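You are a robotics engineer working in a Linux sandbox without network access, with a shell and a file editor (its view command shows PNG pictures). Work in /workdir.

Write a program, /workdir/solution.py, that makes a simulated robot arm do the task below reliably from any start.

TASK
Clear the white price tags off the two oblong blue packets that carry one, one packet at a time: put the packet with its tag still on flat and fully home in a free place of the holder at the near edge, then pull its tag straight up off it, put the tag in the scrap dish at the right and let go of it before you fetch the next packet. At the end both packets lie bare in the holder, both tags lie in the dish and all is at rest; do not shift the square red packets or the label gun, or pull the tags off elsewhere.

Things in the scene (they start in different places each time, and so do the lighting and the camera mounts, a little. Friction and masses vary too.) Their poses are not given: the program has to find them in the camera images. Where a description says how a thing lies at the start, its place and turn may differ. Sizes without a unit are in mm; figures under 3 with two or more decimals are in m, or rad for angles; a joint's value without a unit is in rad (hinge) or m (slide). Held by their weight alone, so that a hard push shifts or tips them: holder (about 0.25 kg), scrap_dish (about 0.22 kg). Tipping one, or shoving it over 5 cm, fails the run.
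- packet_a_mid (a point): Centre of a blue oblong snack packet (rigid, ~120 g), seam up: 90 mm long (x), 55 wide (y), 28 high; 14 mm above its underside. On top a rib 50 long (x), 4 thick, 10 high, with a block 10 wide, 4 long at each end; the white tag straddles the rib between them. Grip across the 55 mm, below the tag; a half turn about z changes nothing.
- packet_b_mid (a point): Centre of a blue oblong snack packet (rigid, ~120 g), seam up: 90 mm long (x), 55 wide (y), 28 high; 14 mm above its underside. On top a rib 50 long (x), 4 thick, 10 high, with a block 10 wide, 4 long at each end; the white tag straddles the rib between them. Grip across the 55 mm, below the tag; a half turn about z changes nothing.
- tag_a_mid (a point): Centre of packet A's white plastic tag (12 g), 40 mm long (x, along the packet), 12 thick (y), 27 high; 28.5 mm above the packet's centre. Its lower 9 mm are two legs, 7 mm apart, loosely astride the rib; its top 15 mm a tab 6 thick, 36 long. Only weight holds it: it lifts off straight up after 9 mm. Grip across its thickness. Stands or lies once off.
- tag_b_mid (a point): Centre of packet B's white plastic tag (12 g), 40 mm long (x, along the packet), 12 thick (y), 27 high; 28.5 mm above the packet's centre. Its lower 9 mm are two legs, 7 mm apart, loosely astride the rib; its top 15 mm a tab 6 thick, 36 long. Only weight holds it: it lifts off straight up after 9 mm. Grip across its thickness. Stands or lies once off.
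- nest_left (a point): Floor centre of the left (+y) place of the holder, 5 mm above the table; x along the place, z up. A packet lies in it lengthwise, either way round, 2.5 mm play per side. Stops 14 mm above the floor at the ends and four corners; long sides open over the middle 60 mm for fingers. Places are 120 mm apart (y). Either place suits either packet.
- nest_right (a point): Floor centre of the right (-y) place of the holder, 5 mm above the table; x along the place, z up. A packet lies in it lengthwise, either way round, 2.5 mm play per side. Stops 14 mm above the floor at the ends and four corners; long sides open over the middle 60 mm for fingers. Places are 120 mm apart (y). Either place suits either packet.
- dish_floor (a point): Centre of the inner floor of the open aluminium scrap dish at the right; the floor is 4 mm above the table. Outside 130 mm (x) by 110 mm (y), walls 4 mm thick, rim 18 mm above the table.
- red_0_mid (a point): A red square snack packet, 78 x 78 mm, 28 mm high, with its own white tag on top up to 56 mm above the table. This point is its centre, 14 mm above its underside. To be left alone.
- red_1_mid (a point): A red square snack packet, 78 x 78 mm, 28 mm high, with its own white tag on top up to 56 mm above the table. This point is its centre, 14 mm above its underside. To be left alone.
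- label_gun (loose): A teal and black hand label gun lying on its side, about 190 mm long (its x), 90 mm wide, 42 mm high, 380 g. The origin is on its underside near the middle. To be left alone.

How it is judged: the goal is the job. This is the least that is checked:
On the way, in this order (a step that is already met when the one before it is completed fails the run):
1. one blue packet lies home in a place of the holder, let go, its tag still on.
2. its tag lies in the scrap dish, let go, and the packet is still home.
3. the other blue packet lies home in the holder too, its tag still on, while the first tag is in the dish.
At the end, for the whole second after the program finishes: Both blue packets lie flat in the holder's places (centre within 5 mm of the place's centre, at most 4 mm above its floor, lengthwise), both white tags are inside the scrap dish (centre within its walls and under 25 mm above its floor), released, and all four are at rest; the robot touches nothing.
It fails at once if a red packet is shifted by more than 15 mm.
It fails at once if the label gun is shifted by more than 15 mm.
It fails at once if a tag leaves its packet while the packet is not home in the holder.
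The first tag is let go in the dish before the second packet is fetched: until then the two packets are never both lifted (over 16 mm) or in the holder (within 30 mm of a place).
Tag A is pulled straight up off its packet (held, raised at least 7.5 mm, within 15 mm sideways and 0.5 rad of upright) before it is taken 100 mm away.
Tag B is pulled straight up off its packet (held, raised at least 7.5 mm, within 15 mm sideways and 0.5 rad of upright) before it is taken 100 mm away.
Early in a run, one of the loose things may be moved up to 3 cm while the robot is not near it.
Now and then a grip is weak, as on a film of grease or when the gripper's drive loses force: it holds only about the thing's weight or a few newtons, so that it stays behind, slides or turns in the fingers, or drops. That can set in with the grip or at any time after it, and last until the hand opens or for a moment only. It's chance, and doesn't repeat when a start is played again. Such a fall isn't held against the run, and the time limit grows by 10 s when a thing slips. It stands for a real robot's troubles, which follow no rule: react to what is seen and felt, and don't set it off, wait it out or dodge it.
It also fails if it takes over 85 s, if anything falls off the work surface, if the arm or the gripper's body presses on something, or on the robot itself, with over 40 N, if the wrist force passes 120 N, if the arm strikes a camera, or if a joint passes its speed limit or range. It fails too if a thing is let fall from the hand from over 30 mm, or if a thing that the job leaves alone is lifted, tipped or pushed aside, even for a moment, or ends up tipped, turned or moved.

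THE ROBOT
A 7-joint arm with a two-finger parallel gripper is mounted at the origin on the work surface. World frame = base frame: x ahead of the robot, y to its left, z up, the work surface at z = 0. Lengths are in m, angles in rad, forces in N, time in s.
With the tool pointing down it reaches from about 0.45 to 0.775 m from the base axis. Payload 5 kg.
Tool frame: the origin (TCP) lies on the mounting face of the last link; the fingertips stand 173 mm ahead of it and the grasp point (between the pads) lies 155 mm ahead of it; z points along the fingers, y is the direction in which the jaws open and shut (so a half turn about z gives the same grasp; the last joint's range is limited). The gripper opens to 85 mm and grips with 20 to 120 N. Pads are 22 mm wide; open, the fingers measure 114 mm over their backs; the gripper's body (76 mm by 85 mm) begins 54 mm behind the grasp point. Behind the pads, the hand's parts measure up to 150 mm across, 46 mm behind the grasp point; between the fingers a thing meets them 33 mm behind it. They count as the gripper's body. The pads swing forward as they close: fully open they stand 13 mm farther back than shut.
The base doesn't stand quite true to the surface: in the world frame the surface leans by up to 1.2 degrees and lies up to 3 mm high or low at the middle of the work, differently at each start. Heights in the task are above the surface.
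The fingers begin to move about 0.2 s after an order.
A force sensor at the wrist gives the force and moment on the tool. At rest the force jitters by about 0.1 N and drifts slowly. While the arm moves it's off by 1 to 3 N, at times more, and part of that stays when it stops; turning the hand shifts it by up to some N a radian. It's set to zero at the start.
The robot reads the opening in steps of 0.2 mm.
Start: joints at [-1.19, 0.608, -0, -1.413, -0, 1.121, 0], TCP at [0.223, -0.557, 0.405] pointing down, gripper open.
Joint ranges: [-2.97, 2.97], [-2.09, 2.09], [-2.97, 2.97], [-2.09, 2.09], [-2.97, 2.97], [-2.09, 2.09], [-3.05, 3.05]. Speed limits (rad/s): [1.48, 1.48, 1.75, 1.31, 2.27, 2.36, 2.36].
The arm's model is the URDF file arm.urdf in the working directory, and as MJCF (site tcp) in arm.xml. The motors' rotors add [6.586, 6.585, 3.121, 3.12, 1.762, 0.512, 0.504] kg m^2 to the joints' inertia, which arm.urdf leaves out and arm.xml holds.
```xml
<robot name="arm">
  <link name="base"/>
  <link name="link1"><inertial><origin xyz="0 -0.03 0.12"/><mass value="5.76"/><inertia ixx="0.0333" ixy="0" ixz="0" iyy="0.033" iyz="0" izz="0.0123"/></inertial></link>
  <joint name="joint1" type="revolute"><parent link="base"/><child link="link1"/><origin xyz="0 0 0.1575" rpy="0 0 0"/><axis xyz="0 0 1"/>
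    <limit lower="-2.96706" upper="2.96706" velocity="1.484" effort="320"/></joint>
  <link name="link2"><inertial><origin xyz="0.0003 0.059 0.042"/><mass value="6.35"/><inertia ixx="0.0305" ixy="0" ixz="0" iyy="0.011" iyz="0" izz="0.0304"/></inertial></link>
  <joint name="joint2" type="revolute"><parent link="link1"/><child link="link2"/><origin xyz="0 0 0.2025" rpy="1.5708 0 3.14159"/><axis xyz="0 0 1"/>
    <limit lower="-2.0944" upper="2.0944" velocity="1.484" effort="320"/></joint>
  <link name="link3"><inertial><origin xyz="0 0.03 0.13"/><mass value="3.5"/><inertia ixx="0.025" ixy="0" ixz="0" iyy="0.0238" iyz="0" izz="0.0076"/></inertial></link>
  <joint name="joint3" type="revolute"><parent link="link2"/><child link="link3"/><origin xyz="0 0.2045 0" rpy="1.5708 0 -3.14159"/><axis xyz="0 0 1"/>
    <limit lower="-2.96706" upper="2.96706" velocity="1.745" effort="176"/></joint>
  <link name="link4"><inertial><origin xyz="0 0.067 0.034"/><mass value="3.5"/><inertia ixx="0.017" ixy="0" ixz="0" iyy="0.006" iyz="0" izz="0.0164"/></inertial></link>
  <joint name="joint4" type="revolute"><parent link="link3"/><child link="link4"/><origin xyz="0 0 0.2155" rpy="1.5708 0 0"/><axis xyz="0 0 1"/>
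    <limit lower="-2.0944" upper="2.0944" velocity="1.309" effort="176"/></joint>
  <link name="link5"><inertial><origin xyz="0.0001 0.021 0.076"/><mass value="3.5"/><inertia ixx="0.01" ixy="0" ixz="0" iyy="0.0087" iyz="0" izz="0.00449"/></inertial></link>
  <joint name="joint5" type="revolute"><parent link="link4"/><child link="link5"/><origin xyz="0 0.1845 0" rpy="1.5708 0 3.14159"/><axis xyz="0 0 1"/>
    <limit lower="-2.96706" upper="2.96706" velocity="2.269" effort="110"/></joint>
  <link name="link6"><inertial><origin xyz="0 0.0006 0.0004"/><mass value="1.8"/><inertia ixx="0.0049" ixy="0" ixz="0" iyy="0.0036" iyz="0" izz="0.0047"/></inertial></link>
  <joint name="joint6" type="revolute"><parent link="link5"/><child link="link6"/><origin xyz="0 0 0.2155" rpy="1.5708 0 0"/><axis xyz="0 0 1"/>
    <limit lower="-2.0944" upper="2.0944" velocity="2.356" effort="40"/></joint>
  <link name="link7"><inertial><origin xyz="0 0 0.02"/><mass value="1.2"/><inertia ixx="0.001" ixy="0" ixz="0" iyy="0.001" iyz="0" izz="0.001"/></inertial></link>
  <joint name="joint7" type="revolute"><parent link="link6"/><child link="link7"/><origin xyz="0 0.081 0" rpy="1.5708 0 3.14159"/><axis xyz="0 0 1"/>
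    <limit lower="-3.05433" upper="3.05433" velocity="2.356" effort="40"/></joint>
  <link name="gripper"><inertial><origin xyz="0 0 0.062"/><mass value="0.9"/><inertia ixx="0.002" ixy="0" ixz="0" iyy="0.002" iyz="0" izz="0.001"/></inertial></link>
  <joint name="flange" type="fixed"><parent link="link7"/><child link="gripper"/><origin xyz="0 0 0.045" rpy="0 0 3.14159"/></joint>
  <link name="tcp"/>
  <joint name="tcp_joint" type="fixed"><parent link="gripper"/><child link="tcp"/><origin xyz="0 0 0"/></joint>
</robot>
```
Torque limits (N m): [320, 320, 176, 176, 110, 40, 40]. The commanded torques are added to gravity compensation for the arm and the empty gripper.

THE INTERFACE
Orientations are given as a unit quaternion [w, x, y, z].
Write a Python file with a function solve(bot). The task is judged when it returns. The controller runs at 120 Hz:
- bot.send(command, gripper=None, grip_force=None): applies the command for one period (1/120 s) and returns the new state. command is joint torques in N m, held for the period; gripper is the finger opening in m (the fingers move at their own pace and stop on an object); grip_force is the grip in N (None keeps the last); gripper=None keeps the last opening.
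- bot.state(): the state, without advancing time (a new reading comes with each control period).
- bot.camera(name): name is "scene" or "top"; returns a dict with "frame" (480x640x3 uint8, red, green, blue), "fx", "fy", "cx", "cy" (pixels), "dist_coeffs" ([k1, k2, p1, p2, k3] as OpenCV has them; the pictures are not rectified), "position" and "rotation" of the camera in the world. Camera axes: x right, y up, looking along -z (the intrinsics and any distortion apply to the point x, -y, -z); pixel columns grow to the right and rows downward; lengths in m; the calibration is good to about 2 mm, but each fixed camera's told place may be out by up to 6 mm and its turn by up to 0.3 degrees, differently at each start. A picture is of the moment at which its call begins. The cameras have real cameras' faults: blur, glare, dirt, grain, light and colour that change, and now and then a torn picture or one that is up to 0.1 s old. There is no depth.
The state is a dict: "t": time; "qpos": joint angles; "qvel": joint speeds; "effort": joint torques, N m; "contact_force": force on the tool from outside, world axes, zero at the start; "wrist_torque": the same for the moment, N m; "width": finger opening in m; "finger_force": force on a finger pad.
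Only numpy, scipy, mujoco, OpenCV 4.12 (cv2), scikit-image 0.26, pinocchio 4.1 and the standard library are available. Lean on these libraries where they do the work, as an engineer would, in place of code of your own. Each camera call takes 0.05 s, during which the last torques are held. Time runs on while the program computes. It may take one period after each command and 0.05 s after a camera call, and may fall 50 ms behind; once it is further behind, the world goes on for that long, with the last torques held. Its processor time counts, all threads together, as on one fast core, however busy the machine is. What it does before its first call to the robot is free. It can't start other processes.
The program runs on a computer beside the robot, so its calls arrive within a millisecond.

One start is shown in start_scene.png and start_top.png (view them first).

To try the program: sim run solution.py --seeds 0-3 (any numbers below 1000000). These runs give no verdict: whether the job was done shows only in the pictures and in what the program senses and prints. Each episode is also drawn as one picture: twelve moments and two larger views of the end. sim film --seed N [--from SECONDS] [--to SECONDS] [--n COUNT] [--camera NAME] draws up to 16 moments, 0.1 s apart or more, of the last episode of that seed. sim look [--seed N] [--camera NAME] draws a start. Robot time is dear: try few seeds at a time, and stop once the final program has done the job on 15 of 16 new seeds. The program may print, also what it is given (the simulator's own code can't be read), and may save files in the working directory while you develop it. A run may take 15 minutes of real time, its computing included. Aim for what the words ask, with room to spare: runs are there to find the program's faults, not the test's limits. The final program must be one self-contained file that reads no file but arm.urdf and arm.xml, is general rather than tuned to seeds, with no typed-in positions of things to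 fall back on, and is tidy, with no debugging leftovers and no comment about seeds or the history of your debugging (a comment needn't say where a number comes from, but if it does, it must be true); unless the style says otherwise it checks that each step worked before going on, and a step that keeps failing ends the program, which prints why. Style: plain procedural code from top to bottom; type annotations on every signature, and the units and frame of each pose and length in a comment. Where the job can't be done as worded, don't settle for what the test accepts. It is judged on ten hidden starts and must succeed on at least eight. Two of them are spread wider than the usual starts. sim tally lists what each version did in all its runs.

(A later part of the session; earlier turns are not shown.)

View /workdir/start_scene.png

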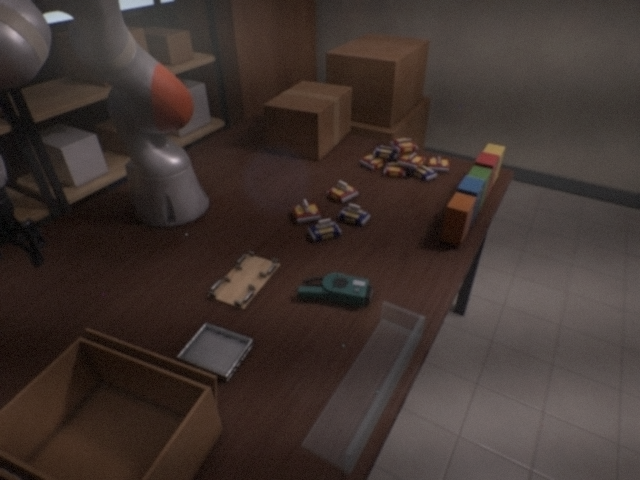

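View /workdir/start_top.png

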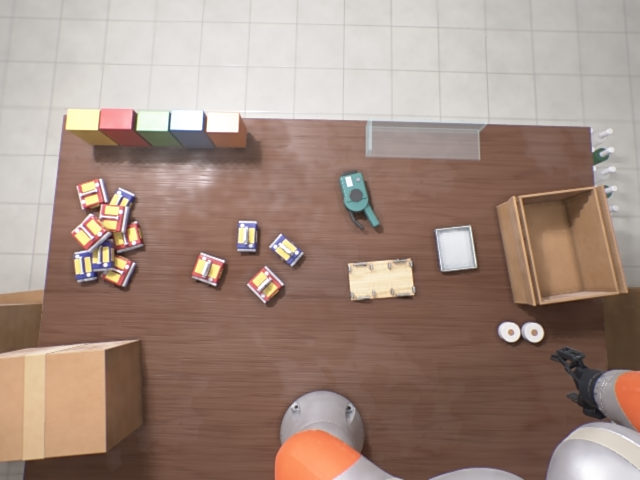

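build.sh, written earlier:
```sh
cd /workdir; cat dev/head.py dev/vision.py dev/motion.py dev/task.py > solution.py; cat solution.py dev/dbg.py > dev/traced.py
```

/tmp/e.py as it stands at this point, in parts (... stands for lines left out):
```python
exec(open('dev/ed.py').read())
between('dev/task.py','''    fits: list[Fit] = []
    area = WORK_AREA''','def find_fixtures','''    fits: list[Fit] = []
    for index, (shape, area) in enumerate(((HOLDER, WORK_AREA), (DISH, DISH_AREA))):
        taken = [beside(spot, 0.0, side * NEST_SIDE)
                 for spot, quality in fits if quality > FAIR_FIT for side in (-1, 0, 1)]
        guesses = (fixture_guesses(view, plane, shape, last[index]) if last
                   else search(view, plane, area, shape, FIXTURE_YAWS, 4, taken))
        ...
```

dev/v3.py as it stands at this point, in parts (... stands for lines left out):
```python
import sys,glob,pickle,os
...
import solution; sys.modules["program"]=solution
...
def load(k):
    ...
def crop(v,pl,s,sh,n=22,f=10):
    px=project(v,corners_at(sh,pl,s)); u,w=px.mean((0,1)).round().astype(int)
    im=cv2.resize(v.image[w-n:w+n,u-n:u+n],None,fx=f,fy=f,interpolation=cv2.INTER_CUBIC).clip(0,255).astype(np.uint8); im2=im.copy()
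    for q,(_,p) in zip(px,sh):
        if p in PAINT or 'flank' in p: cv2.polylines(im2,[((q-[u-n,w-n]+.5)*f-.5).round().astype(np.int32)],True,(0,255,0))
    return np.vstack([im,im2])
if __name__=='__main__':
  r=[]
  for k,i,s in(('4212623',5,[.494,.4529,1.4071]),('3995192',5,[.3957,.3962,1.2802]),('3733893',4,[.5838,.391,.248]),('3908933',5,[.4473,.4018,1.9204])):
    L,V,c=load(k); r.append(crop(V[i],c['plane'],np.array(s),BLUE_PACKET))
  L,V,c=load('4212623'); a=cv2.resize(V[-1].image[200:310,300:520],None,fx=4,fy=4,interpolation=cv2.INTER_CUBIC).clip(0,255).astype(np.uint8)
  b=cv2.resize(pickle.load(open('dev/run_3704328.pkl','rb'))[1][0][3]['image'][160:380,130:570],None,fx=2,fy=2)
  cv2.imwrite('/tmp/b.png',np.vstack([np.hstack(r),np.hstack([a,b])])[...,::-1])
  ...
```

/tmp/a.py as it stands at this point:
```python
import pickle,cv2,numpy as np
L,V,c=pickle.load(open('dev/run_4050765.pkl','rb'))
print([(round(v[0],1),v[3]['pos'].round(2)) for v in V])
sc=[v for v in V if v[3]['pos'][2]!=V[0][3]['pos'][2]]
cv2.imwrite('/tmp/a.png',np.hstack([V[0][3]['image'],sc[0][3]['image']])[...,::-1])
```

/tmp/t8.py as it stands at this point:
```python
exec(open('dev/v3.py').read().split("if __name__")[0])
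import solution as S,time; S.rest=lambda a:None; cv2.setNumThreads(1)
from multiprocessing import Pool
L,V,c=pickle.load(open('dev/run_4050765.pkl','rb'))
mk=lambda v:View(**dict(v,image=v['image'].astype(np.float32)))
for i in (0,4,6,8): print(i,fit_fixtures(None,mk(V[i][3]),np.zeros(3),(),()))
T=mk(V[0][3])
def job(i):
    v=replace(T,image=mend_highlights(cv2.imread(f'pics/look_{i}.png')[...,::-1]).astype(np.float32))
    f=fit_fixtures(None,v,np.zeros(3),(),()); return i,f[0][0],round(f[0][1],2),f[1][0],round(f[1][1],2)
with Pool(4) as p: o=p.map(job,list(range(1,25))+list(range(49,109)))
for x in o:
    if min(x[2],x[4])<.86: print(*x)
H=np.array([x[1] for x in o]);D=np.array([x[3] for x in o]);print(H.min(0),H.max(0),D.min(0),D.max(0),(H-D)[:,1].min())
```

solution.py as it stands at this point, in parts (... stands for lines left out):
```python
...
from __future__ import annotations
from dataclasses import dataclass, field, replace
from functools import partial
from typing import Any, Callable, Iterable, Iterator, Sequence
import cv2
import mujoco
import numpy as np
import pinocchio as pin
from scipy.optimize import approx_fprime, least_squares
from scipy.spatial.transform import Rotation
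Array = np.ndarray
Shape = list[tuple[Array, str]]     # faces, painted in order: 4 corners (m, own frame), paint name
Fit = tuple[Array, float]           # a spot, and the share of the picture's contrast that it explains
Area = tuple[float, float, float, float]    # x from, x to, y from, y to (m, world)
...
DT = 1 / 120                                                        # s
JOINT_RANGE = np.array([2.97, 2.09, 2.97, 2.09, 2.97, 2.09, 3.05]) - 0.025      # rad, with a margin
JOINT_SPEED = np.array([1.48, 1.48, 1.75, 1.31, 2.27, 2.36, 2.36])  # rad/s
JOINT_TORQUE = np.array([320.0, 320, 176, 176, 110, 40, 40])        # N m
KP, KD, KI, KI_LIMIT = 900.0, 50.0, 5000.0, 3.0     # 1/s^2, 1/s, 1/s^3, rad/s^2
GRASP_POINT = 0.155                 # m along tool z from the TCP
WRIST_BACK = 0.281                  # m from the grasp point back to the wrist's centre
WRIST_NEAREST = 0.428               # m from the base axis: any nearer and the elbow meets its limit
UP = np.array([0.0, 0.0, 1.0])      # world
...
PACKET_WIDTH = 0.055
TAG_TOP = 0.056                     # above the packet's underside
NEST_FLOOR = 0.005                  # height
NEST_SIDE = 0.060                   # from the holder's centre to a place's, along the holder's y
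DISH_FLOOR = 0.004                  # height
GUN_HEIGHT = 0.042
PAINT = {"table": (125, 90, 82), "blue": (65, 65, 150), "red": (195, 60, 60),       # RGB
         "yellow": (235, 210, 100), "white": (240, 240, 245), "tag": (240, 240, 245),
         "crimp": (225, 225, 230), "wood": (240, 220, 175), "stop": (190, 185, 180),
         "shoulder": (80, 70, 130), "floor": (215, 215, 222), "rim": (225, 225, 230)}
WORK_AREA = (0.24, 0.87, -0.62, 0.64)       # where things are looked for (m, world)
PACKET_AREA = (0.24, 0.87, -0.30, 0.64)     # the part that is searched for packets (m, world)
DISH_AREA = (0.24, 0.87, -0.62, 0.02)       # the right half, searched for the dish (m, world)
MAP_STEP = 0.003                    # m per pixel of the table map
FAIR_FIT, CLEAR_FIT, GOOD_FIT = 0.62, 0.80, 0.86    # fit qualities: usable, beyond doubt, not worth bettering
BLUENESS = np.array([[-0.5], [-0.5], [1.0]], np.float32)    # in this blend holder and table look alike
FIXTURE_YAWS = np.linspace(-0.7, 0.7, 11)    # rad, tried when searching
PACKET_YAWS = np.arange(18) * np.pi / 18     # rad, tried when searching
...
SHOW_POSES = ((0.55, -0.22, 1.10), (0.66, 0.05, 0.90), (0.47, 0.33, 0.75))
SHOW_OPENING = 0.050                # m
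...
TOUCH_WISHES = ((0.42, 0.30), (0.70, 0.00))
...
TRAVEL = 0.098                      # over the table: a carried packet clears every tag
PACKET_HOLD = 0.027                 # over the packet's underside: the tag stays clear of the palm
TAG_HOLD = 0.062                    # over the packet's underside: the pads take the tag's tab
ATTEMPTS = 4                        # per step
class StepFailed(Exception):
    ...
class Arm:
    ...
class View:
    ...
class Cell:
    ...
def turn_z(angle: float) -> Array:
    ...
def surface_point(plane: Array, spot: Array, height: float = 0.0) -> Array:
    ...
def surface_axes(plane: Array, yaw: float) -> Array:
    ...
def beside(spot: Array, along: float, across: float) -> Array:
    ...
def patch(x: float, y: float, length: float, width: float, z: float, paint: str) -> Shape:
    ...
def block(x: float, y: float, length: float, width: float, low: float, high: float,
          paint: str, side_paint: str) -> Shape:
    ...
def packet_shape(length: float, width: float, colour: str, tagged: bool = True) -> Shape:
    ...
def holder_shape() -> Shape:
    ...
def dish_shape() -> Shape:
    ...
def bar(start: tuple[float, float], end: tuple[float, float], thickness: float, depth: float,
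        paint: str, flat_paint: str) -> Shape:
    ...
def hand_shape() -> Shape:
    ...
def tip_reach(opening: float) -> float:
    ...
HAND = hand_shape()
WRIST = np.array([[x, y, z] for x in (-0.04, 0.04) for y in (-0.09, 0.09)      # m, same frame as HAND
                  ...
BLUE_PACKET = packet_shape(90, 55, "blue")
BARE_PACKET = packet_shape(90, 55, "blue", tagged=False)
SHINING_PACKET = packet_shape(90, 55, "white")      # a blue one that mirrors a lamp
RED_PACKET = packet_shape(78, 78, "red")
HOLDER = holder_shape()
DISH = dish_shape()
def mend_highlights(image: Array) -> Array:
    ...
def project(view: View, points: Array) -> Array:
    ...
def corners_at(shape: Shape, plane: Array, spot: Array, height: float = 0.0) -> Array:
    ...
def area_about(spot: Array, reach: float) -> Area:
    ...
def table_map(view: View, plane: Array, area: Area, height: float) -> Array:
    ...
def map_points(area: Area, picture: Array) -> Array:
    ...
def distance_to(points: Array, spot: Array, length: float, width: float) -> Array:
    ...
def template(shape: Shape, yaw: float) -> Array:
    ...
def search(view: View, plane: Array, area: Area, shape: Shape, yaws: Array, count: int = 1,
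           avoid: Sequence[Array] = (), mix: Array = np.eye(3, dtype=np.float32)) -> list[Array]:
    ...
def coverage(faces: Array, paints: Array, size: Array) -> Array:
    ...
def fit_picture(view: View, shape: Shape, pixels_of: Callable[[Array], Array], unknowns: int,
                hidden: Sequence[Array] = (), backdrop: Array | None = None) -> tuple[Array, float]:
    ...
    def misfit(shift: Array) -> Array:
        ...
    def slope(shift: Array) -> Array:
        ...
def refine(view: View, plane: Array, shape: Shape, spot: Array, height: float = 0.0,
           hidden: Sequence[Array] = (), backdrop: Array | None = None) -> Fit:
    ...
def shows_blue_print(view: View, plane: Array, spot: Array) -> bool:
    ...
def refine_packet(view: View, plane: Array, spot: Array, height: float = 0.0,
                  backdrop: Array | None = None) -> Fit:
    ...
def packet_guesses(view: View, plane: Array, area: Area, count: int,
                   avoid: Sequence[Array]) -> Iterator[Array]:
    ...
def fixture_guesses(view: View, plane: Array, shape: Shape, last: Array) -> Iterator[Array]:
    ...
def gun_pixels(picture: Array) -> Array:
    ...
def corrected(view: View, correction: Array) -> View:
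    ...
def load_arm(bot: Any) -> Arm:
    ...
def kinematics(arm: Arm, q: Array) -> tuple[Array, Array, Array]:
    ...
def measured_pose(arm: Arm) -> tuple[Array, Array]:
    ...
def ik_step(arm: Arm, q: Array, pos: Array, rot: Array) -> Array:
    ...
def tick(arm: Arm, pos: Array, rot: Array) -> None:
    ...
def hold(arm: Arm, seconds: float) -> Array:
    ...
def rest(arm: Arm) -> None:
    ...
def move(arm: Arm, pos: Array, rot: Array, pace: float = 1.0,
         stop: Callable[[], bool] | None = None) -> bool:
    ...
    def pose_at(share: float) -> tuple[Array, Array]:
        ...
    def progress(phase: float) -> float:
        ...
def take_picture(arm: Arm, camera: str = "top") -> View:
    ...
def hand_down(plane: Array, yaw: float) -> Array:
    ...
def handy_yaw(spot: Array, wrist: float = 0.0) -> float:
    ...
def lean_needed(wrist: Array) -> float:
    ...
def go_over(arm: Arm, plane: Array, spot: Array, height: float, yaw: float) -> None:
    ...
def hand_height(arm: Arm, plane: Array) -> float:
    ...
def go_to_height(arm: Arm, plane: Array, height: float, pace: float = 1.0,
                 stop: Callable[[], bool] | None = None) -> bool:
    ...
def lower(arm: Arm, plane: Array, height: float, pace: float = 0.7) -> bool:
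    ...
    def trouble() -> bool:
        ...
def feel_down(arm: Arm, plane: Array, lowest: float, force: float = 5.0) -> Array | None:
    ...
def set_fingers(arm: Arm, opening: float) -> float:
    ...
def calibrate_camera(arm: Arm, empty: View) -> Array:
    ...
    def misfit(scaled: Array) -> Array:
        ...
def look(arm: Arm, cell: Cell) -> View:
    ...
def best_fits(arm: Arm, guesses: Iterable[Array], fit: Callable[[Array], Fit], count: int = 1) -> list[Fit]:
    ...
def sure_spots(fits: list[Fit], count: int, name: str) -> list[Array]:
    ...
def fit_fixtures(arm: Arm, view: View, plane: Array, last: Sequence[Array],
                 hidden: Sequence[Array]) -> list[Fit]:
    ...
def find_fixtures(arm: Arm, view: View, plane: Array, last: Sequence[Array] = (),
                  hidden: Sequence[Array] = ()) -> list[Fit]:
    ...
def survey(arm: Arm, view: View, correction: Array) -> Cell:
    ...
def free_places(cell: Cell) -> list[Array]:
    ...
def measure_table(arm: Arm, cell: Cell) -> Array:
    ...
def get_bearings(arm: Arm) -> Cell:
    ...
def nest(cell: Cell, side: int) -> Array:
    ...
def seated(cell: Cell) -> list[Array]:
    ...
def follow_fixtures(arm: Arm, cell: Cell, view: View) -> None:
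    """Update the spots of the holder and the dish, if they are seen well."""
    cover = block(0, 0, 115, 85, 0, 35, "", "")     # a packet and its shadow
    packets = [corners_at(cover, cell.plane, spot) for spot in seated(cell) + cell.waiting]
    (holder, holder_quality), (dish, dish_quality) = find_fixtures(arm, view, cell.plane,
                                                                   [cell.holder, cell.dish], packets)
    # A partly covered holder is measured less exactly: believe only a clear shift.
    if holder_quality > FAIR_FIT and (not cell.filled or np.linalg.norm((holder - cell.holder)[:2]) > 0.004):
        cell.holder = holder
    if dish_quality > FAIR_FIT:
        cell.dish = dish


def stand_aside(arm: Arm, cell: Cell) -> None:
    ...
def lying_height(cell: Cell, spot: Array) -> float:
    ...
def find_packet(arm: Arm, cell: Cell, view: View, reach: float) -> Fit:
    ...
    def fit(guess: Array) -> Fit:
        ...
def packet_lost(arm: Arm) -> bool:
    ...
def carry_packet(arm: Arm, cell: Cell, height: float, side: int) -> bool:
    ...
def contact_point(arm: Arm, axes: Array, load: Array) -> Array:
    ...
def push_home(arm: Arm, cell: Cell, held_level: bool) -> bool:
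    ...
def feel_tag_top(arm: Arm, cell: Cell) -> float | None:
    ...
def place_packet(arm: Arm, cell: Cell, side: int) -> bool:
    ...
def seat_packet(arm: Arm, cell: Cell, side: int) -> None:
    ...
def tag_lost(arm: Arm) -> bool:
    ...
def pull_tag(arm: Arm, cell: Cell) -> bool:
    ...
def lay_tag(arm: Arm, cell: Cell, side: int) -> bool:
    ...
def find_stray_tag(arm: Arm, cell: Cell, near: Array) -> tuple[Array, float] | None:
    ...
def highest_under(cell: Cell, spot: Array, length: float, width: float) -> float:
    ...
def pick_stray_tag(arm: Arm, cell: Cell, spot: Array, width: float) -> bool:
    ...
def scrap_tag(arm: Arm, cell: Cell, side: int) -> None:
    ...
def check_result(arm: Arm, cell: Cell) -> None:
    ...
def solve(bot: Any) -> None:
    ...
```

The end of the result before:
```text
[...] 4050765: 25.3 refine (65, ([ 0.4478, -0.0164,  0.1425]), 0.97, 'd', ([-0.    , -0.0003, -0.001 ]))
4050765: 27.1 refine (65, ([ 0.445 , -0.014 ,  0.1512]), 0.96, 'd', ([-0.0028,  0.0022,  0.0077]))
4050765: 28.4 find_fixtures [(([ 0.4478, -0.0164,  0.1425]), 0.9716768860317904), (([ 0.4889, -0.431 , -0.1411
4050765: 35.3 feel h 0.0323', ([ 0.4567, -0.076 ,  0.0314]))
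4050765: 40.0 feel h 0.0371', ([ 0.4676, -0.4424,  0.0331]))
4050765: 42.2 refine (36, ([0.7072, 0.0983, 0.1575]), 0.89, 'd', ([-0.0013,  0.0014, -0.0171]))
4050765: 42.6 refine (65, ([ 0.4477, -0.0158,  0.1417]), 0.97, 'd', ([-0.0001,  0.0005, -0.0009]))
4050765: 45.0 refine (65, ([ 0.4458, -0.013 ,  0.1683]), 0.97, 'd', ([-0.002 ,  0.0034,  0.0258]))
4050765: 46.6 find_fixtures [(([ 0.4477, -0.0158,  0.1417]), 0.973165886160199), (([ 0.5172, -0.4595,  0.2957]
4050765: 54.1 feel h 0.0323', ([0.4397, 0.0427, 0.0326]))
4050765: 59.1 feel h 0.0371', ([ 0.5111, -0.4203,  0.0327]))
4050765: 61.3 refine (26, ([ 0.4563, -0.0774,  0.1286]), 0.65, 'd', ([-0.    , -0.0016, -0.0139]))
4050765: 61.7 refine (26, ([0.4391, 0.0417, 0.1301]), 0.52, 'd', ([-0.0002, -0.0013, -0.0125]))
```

```bash
cd /workdir && grep -e 'refine (21' -e find_fix dev/log_4050765.txt | cut -c1-190
```

View /workdir/pics/film_42_1001.png

```text
  6.5 refine (21, ([ 0.3817, -0.1663, -0.3152]), 0.45, 'd', ([ 0.0187,  0.0277, -0.1752]))
  7.4 refine (21, ([ 0.3012, -0.5123,  0.8579]), 0.29, 'd', ([-0.0258,  0.0057,  0.5779]))
  8.2 refine (21, ([ 0.5894, -0.427 ,  0.4986]), 0.61, 'd', ([-0.0136,  0.004 ,  0.2186]))
  8.7 refine (21, ([ 0.3768, -0.4003, -0.0313]), 0.5, 'd', ([ 0.0168, -0.0323, -0.1713]))
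 11.0 refine (21, ([ 0.4881, -0.4327, -0.1585]), 0.64, 'd', ([-0.0009, -0.0047, -0.0185]))
 11.5 refine (21, ([ 0.7096, -0.411 , -0.0359]), 0.08, 'd', ([-0.0044, -0.001 ,  0.1041]))
 12.2 refine (21, ([ 0.6854, -0.0796,  0.6629]), 0.56, 'd', ([ 0.0134, -0.0026, -0.0371]))
 12.5 refine (21, ([ 0.522 , -0.2269,  0.2131]), 0.21, 'd', ([-0.006 ,  0.0031, -0.0669]))
 12.8 find_fixtures [(([ 0.4479, -0.0161,  0.1435]), 0.9645234840307042), (([ 0.4881, -0.4327, -0.1585]), 0.6371247758854904)]
 25.6 refine (21, ([ 0.4881, -0.4335, -0.1647]), 0.15, 'd', ([ 0.    , -0.0008, -0.0062]))
 25.8 refine (21, ([ 0.509 , -0.4659,  0.2867]), 0.58, 'd', ([-0.0141,  0.0187,  0.1452]))
 27.7 refine (21, ([ 0.4862, -0.4311, -0.1388]), 0.61, 'd', ([-0.0018,  0.0016,  0.0197]))
 28.1 refine (21, ([ 0.4861, -0.4286, -0.1411]), 0.63, 'd', ([-0.001 , -0.001 ,  0.0174]))
 28.4 find_fixtures [(([ 0.4478, -0.0164,  0.1425]), 0.9716768860317904), (([ 0.4889, -0.431 , -0.1411]), 0.6253632895097784)]
 42.9 refine (21, ([ 0.4989, -0.4424, -0.144 ]), 0.49, 'd', ([ 0.01  , -0.0113, -0.0029]))
 43.7 refine (21, ([ 0.5172, -0.4595,  0.2957]), 0.61, 'd', ([-0.0067,  0.0206,  0.1368]))
 45.6 refine (21, ([ 0.4868, -0.4311, -0.1262]), 0.6, 'd', ([-0.0021, -0.0001,  0.0148]))
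 45.9 refine (21, ([ 0.4868, -0.4309, -0.128 ]), 0.6, 'd', ([-0.0011, -0.0049,  0.0131]))
 46.6 find_fixtures [(([ 0.4477, -0.0158,  0.1417]), 0.973165886160199), (([ 0.5172, -0.4595,  0.2957]), 0.606384652121962)]
```

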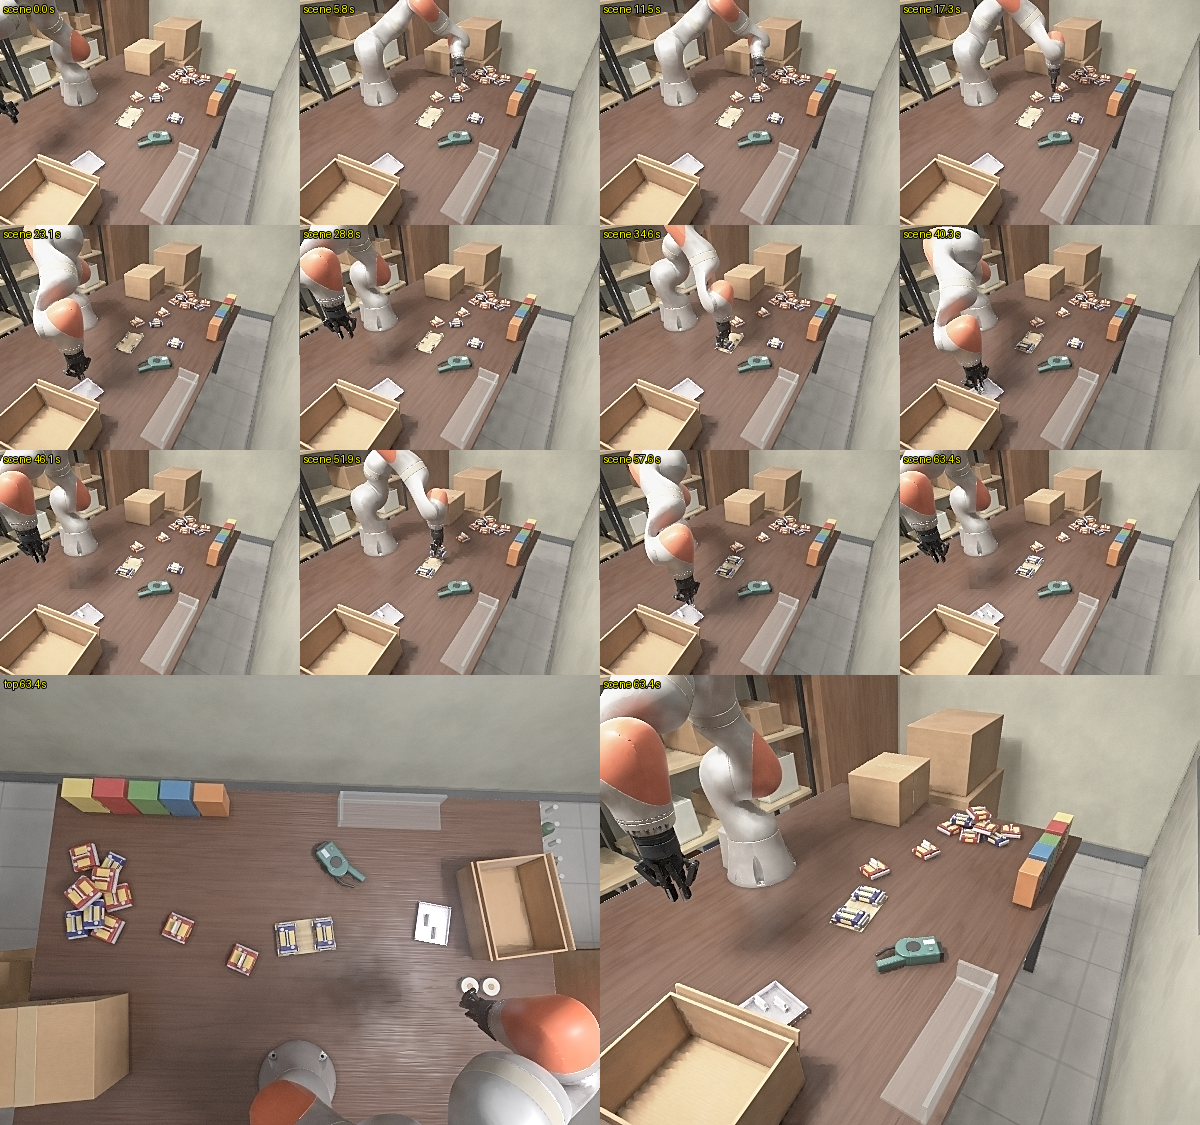

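```bash
cd /workdir && cat > /tmp/e.py <<'E'
exec(open('dev/ed.py').read())
sub('dev/task.py',("    if dish_quality > FAIR_FIT:\n","    if dish_quality > FAIR_FIT and abs(dish[2] - cell.dish[2]) < 0.2:       # rad: it is shifted, not turned\n"))
E
python3 /tmp/e.py; sh dev/build.sh; awk 'length>110' solution.py; grep -n -i -e seed -e debug -e TODO solution.py; grep -n -B2 '^# -----' solution.py | grep -v -e '^--' | head -40
python3 - <<'E'
import ast,re
s=open('/workdir/solution.py').read(); t=ast.parse(s)
for n in ast.walk(t):
    if isinstance(n,ast.FunctionDef):
        if n.returns is None or any(a.annotation is None for a in n.args.args): print('unannotated',n.name)
names=[n.name for n in t.body if isinstance(n,(ast.FunctionDef,ast.ClassDef))]+[x.id for n in t.body if isinstance(n,ast.Assign) for tg in n.targets for x in ast.walk(tg) if isinstance(x,ast.Name)]+[a.asname or a.name for n in t.body if isinstance(n,(ast.Import,ast.ImportFrom)) for a in n.names]
print([n for n in names if len(re.findall(r'\b'+n+r'\b',s))<2])
E
sim run solution.py --seeds 2000-2007
```

```text
119-
120-
121:# ---------------------------------------------------------------- geometry and shapes
236-
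237-
238:# ---------------------------------------------------------------- vision
439-    return replace(view, pos=view.pos + correction[:3], rot=pin.exp3(correction[3:]) @ view.rot)
440-
441:# ---------------------------------------------------------------- arm motion
647-
648-
649:# ---------------------------------------------------------------- getting to know the workplace
831-
832-
833:# ---------------------------------------------------------------- packets
958-
959-
960:# ---------------------------------------------------------------- tags
1082-
1083-
1084:# ---------------------------------------------------------------- the job
['annotations']
seed 2000: ran (53.25 s, 2.61 s of it while the program computed)
  peaks (forces smoothed over 0.04 s; joint_speed as a share of its limit): {'wrist_N': 10.76, 'joint_speed': 0.81}
  printed:
    Done: both packets are seen in the holder and both tags went into the dish.
seed 2001: ran (51.43 s, 3.17 s of it while the program computed)
  peaks (forces smoothed over 0.04 s; joint_speed as a share of its limit): {'wrist_N': 14.45, 'joint_speed': 0.79}
  printed:
    Done: both packets are seen in the holder and both tags went into the dish.
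seed 2002: ran (53.78 s, 2.42 s of it while the program computed)
  peaks (forces smoothed over 0.04 s; joint_speed as a share of its limit): {'wrist_N': 17.27, 'joint_speed': 0.76}
  printed:
    Done: both packets are seen in the holder and both tags went into the dish.
seed 2003: ran (66.03 s, 9.76 s of it while the program computed)
  peaks (forces smoothed over 0.04 s; joint_speed as a share of its limit): {'wrist_N': 17.9, 'joint_speed': 0.81}
  printed:
    Done: both packets are seen in the holder and both tags went into the dish.
seed 2004: ran (51.38 s, 2.53 s of it while the program computed)
  peaks (forces smoothed over 0.04 s; joint_speed as a share of its limit): {'wrist_N': 15.78, 'joint_speed': 0.77}
  printed:
    Done: both packets are seen in the holder and both tags went into the dish.
seed 2005: ran (52.24 s, 2.7 s of it while the program computed)
  peaks (forces smoothed over 0.04 s; joint_speed as a share of its limit): {'wrist_N': 16.06, 'joint_speed': 0.76}
  printed:
    Done: both packets are seen in the holder and both tags went into the dish.
seed 2006: ran (65.31 s, 8.4 s of it while the program computed)
  peaks (forces smoothed over 0.04 s; joint_speed as a share of its limit): {'wrist_N': 14.53, 'joint_speed': 0.84}
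  printed:
    Done: both packets are seen in the holder and both tags went into the dish.
seed 2007: ran (55.73 s, 3.19 s of it while the program computed)
  peaks (forces smoothed over 0.04 s; joint_speed as a share of its limit): {'wrist_N': 16.0, 'joint_speed': 0.81}
  printed:
    Done: both packets are seen in the holder and both tags went into the dish.
seed 2000 drawn, picture: /workdir/pics/film_50_2000.png
seed 2001 drawn, picture: /workdir/pics/film_50_2001.png
seed 2002 drawn, picture: /workdir/pics/film_50_2002.png
seed 2003 drawn, picture: /workdir/pics/film_50_2003.png
seed 2004 drawn, picture: /workdir/pics/film_50_2004.png
seed 2005 drawn, picture: /workdir/pics/film_50_2005.png
seed 2006 drawn, picture: /workdir/pics/film_50_2006.png
seed 2007 drawn, picture: /workdir/pics/film_50_2007.png
8 run
```

```bash
cd /workdir && cp solution.py /tmp/before.py && echo >> dev/vision.py && sh dev/build.sh && diff /tmp/before.py solution.py; cat > dev/mont.py <<'E'
import sys,glob,cv2,numpy as np
r=[]
for s in range(int(sys.argv[1]),int(sys.argv[2])+1):
    im=cv2.imread(sorted(glob.glob(f'pics/film_*_{s}.png'))[-1]); a=im[675+130:675+340,130:520]; a=cv2.resize(a,None,fx=2,fy=2,interpolation=cv2.INTER_CUBIC)
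    cv2.putText(a,str(s),(5,25),0,.8,(0,255,255),2); r.append(a)
cv2.imwrite(sys.argv[3],np.vstack([np.hstack(r[i:i+2]) for i in range(0,len(r),2)]))
E
python3 dev/mont.py 2000 2007 /tmp/m1.png; sim run solution.py --seeds 2008-2015 | grep -v drawn; python3 dev/mont.py 2008 2015 /tmp/m2.png; sim tally | tail -4
```

View /tmp/m1.png

View /tmp/m2.png

```text
440a441
> 
seed 2008: ran (66.16 s, 7.72 s of it while the program computed)
  peaks (forces smoothed over 0.04 s; joint_speed as a share of its limit): {'wrist_N': 10.7, 'joint_speed': 0.83}
  printed:
    Done: both packets are seen in the holder and both tags went into the dish.
seed 2009: ran (54.38 s, 2.58 s of it while the program computed)
  peaks (forces smoothed over 0.04 s; joint_speed as a share of its limit): {'wrist_N': 17.52, 'joint_speed': 0.79}
  printed:
    Done: both packets are seen in the holder and both tags went into the dish.
seed 2010: ran (55.97 s, 2.73 s of it while the program computed)
  peaks (forces smoothed over 0.04 s; joint_speed as a share of its limit): {'wrist_N': 16.38, 'joint_speed': 0.82}
  printed:
    The tag slipped; gripping it again.
    Done: both packets are seen in the holder and both tags went into the dish.
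seed 2011: stopped at 33.50 s: the arm or the gripper's body pressed on something with over 40 N (gripper body on carton_right_c0) (33.5 s, 2.21 s of it while the program computed)
  peaks (forces smoothed over 0.04 s; joint_speed as a share of its limit): {'wrist_N': 42.7, 'joint_speed': 0.77}
seed 2012: ran (50.63 s, 2.36 s of it while the program computed)
  peaks (forces smoothed over 0.04 s; joint_speed as a share of its limit): {'wrist_N': 19.13, 'joint_speed': 0.82}
  printed:
    Done: both packets are seen in the holder and both tags went into the dish.
seed 2013: ran (53.21 s, 2.81 s of it while the program computed)
  peaks (forces smoothed over 0.04 s; joint_speed as a share of its limit): {'wrist_N': 15.15, 'joint_speed': 0.77}
  printed:
    The tag slipped; gripping it again.
    Done: both packets are seen in the holder and both tags went into the dish.
seed 2014: ran (55.18 s, 2.33 s of it while the program computed)
  peaks (forces smoothed over 0.04 s; joint_speed as a share of its limit): {'wrist_N': 11.15, 'joint_speed': 0.76}
  printed:
    The tag slipped; gripping it again.
    The tag slipped; gripping it again.
    Done: both packets are seen in the holder and both tags went into the dish.
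seed 2015: ran (57.24 s, 2.59 s of it while the program computed)
  peaks (forces smoothed over 0.04 s; joint_speed as a share of its limit): {'wrist_N': 13.81, 'joint_speed': 0.81}
  printed:
    The tag slipped; gripping it again.
    Done: both packets are seen in the holder and both tags went into the dish.
8 run
version 13, dev/traced.py: 2 runs, on seeds 1001-1002; peak wrist force 38 N, highest fall 2 mm, largest shift of a thing to be left alone 0 mm
version 14, dev/traced.py: 2 runs, on seeds 1001-1002; peak wrist force 18 N, highest fall 2 mm, largest shift of a thing to be left alone 0 mm
version 15, solution.py: 8 runs, on seeds 2000-2007; peak wrist force 18 N, highest fall 4 mm, largest shift of a thing to be left alone 0 mm
version 16, solution.py as it stands: 8 runs, on seeds 2008-2015; peak wrist force 43 N, highest fall 2 mm, largest shift of a thing to be left alone 0 mm
```

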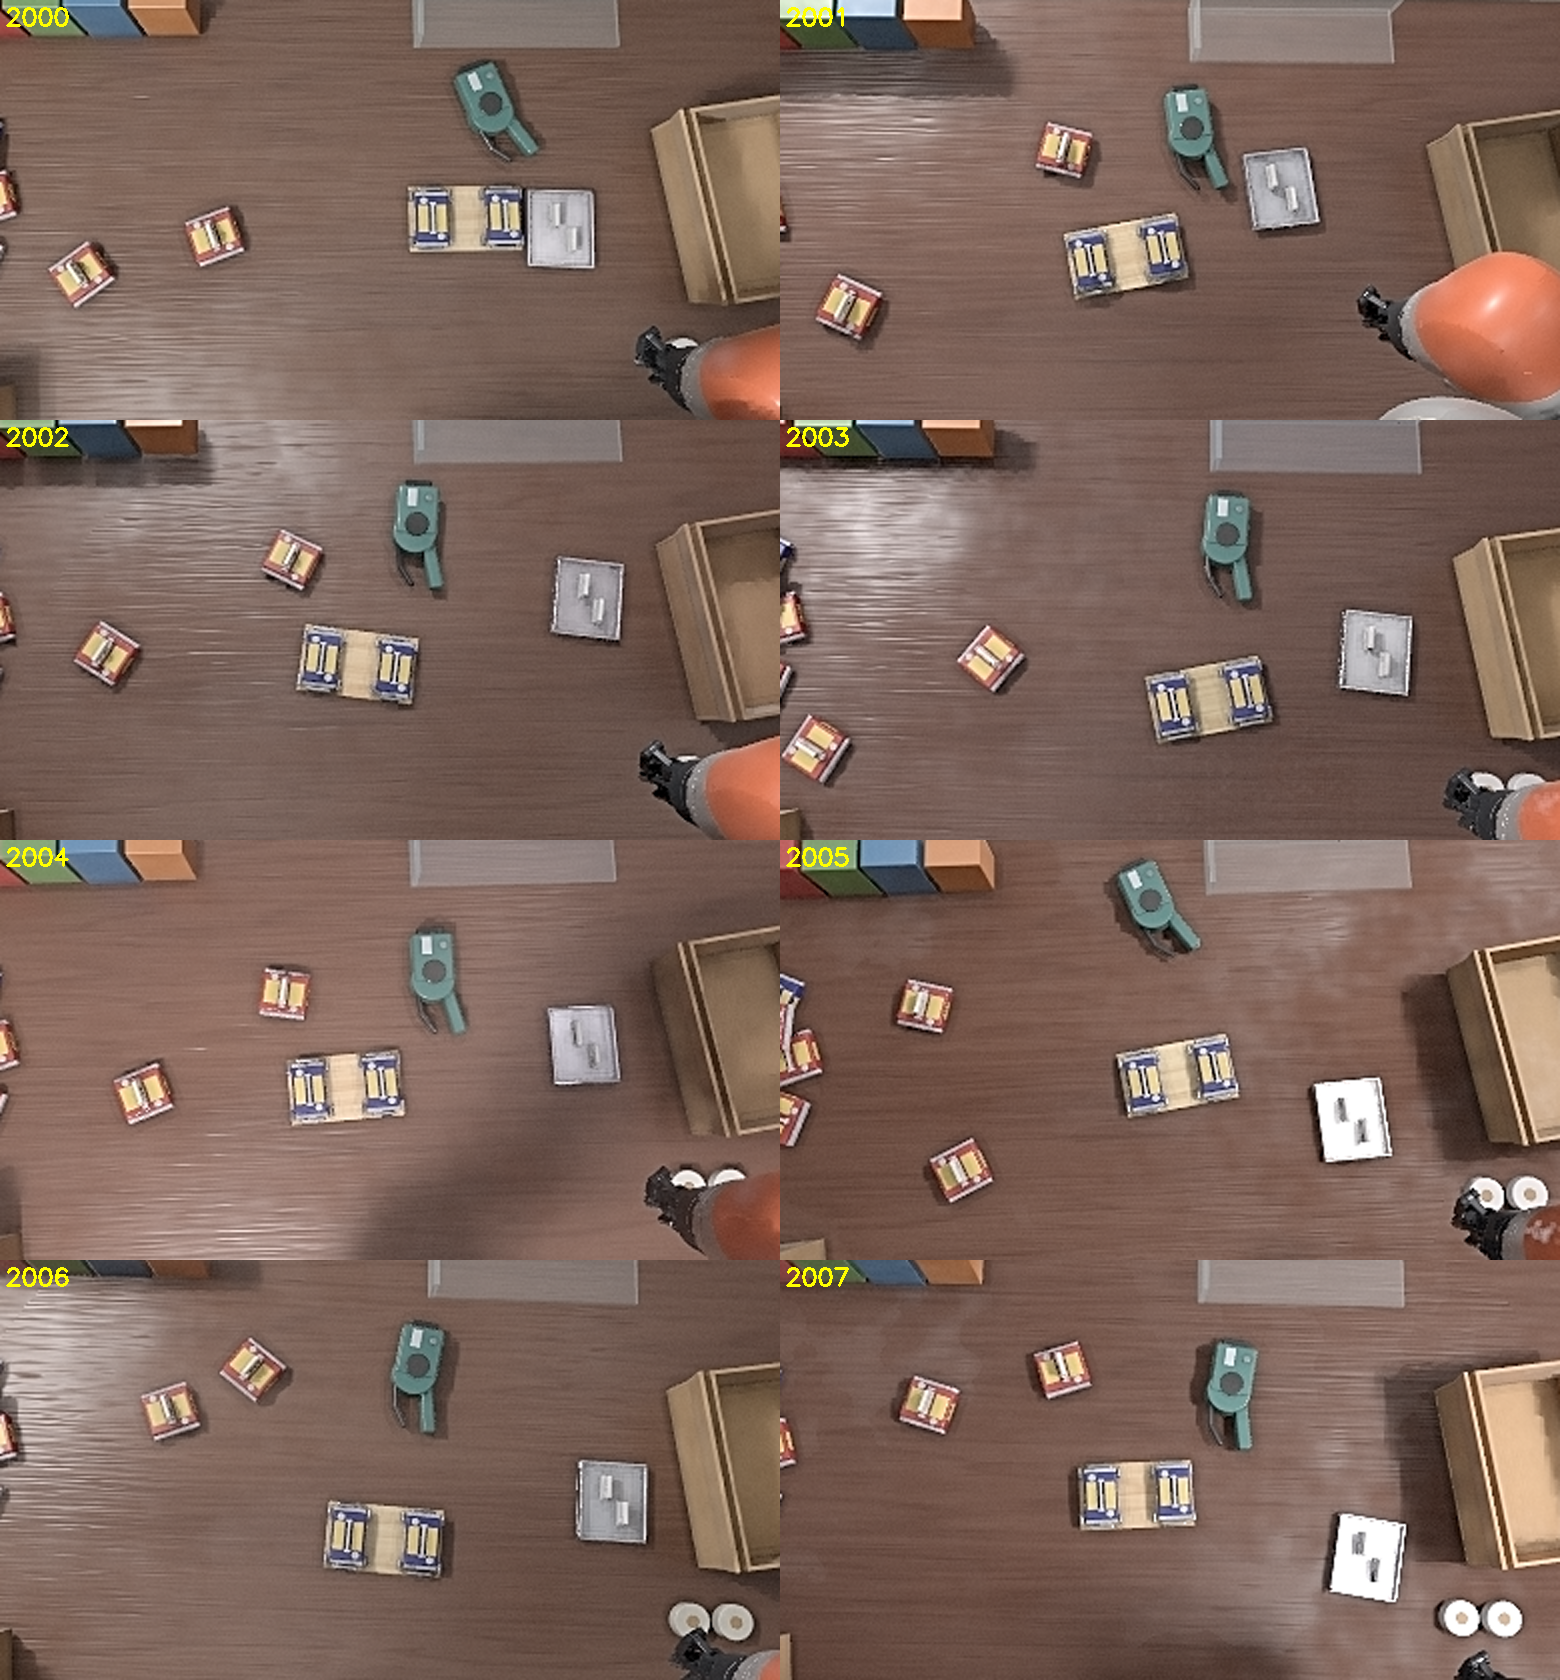

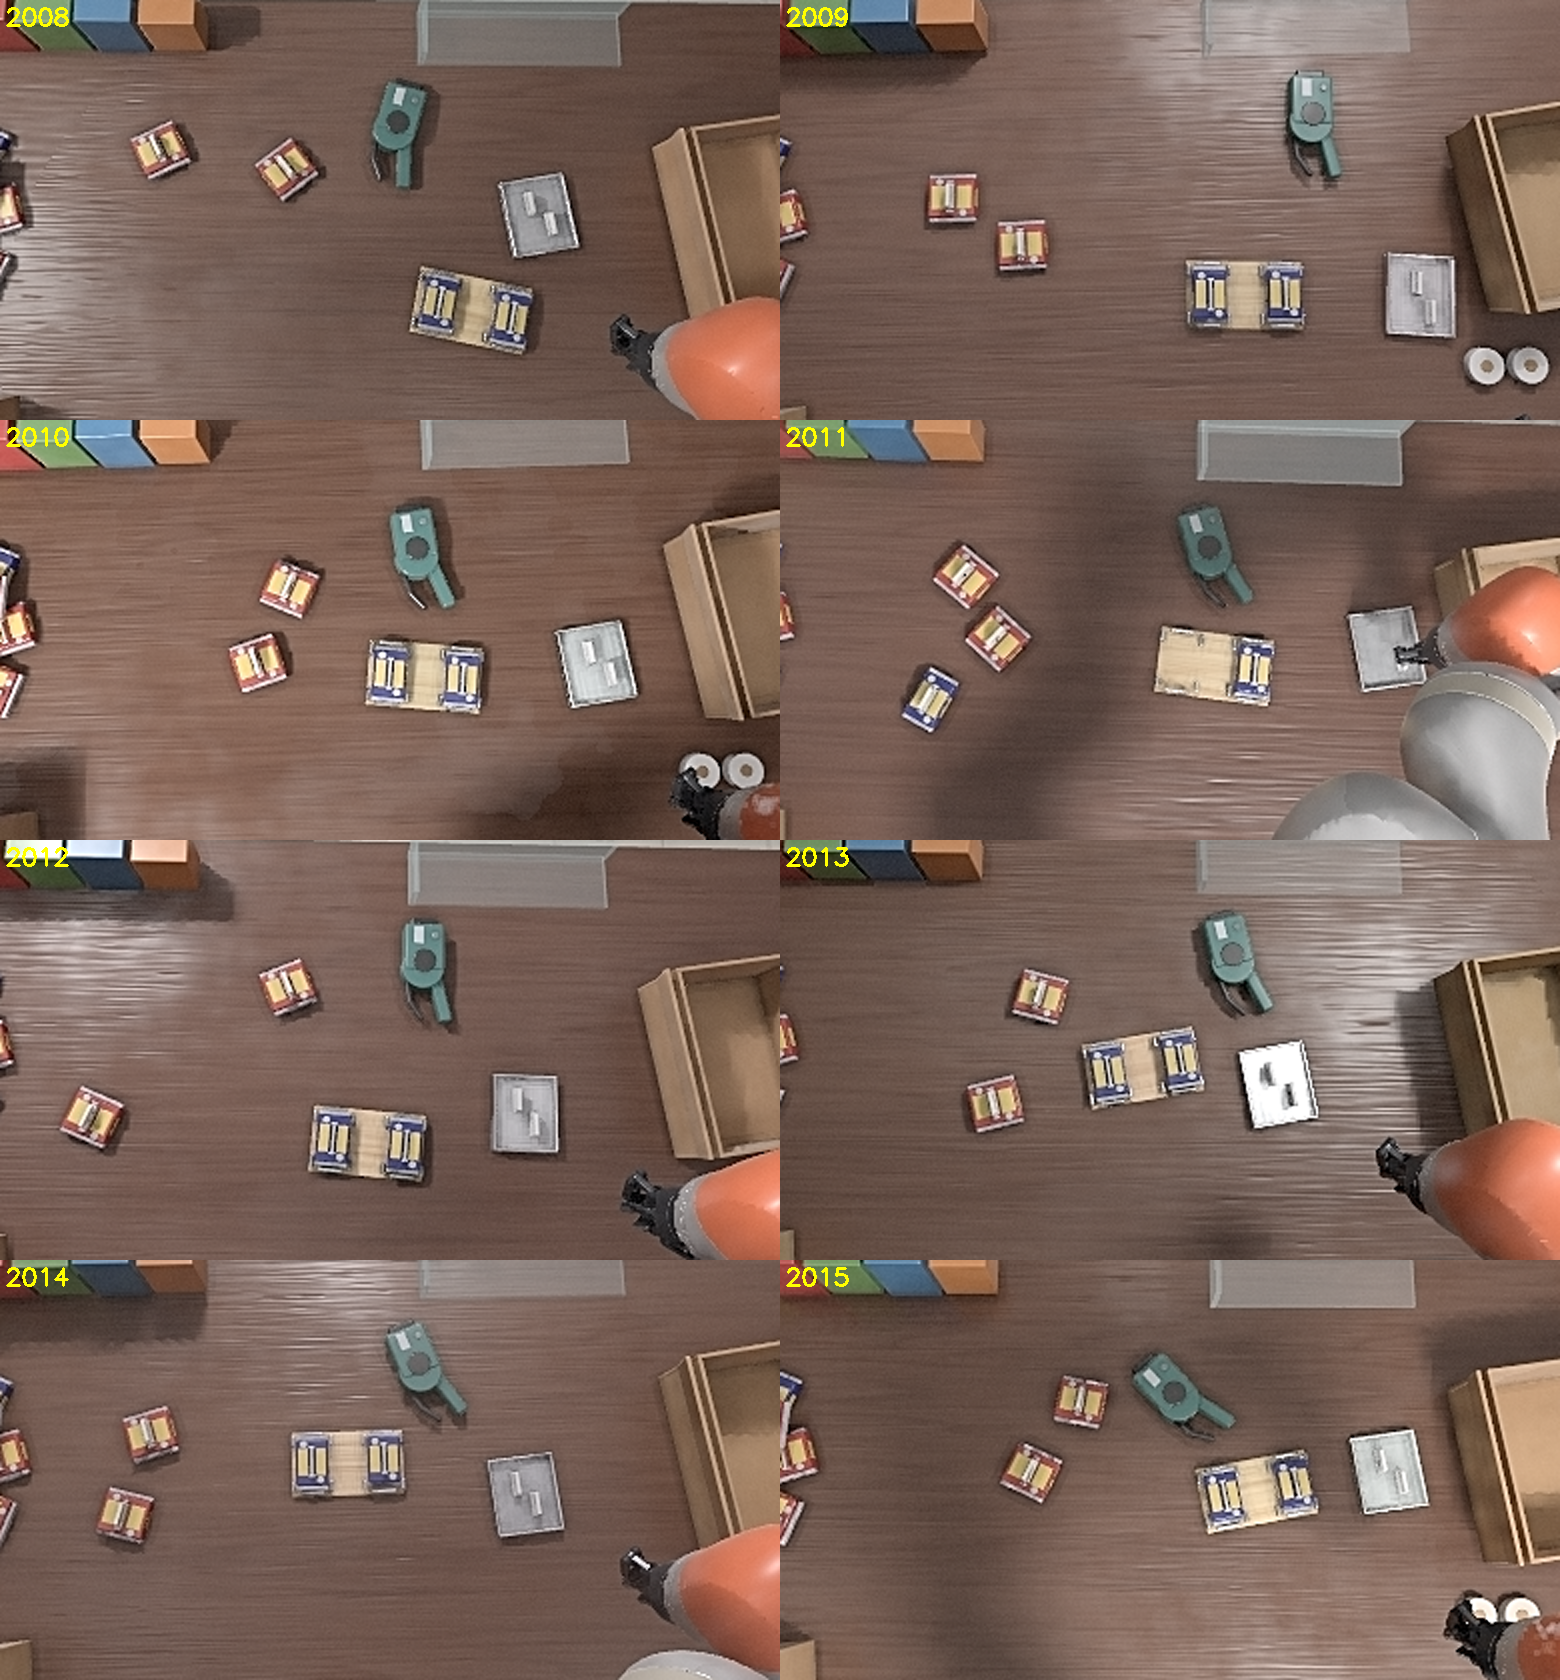

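```bash
cd /workdir && export OMP_NUM_THREADS=1 OPENBLAS_NUM_THREADS=1; sim film --seed 2011 --from 31.5 --to 33.5 --n 6 --camera scene; sim look --seed 2011 --camera top; sim look --seed 2009 --camera top;  ls -t pics | head -3
cat > /tmp/t10.py <<'E'
exec(open('dev/v3.py').read().split("if __name__")[0])
import solution as S,time; S.rest=lambda a:None; cv2.setNumThreads(1)
from multiprocessing import Pool
L,V,c=pickle.load(open('dev/run_4050765.pkl','rb'))
T=View(**dict(V[0][3],image=None))
new=sorted(glob.glob('pics/look_*.png'),key=os.path.getmtime)[-2:]
def job(f):
    v=replace(T,image=mend_highlights(cv2.imread(f)[...,::-1]).astype(np.float32))
    r=fit_fixtures(None,v,np.zeros(3),(),()); return f,r[1][0]
with Pool(4) as p: o=p.map(job,new+[f'pics/look_{i}.png' for i in list(range(1,25))+list(range(49,109))])
print(o[:2])
for f,d in sorted(o[2:],key=lambda x:x[1][1]+.27*x[1][0])[:16]: print(f,d,round(d[1]+.27*d[0],3))
print([round(d[1]+.27*d[0],3) for f,d in o[:2]])
E
python3 /tmp/t10.py; cp pics/$(ls -t pics | grep film | head -1) /tmp/f.png
```

View /tmp/f.png

```text
picture: /workdir/pics/part_4_2011.png
picture: /workdir/pics/look_113.png
picture: /workdir/pics/look_114.png
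look_114.png
look_113.png
part_4_2011.png
[('pics/look_113.png', array([ 0.5153, -0.4518,  0.157 ])), ('pics/look_114.png', array([ 0.4017, -0.4735, -0.044 ]))]
pics/look_12.png [ 0.475  -0.4754  0.1905] -0.347
pics/look_101.png [ 0.4856 -0.4733 -0.0246] -0.342
pics/look_63.png [ 0.4789 -0.4664  0.013 ] -0.337
pics/look_21.png [ 0.4375 -0.4537  0.1644] -0.336
pics/look_91.png [ 0.4354 -0.453  -0.0744] -0.335
pics/look_57.png [ 0.4731 -0.4629  0.1515] -0.335
pics/look_86.png [ 0.4273 -0.4499 -0.0285] -0.335
pics/look_78.png [ 0.4505 -0.4477 -0.0277] -0.326
pics/look_20.png [ 0.4563 -0.4453 -0.1662] -0.322
pics/look_81.png [ 0.4504 -0.4391  0.2326] -0.318
pics/look_5.png [ 0.4774 -0.4422  0.2205] -0.313
pics/look_64.png [ 0.545  -0.4595  0.0011] -0.312
pics/look_88.png [ 0.4443 -0.4306 -0.1267] -0.311
pics/look_100.png [ 0.5028 -0.445   0.151 ] -0.309
pics/look_73.png [ 0.5004 -0.4426  0.065 ] -0.307
pics/look_98.png [ 0.3912 -0.4107  0.2016] -0.305
[np.float64(-0.313), np.float64(-0.365)]
```

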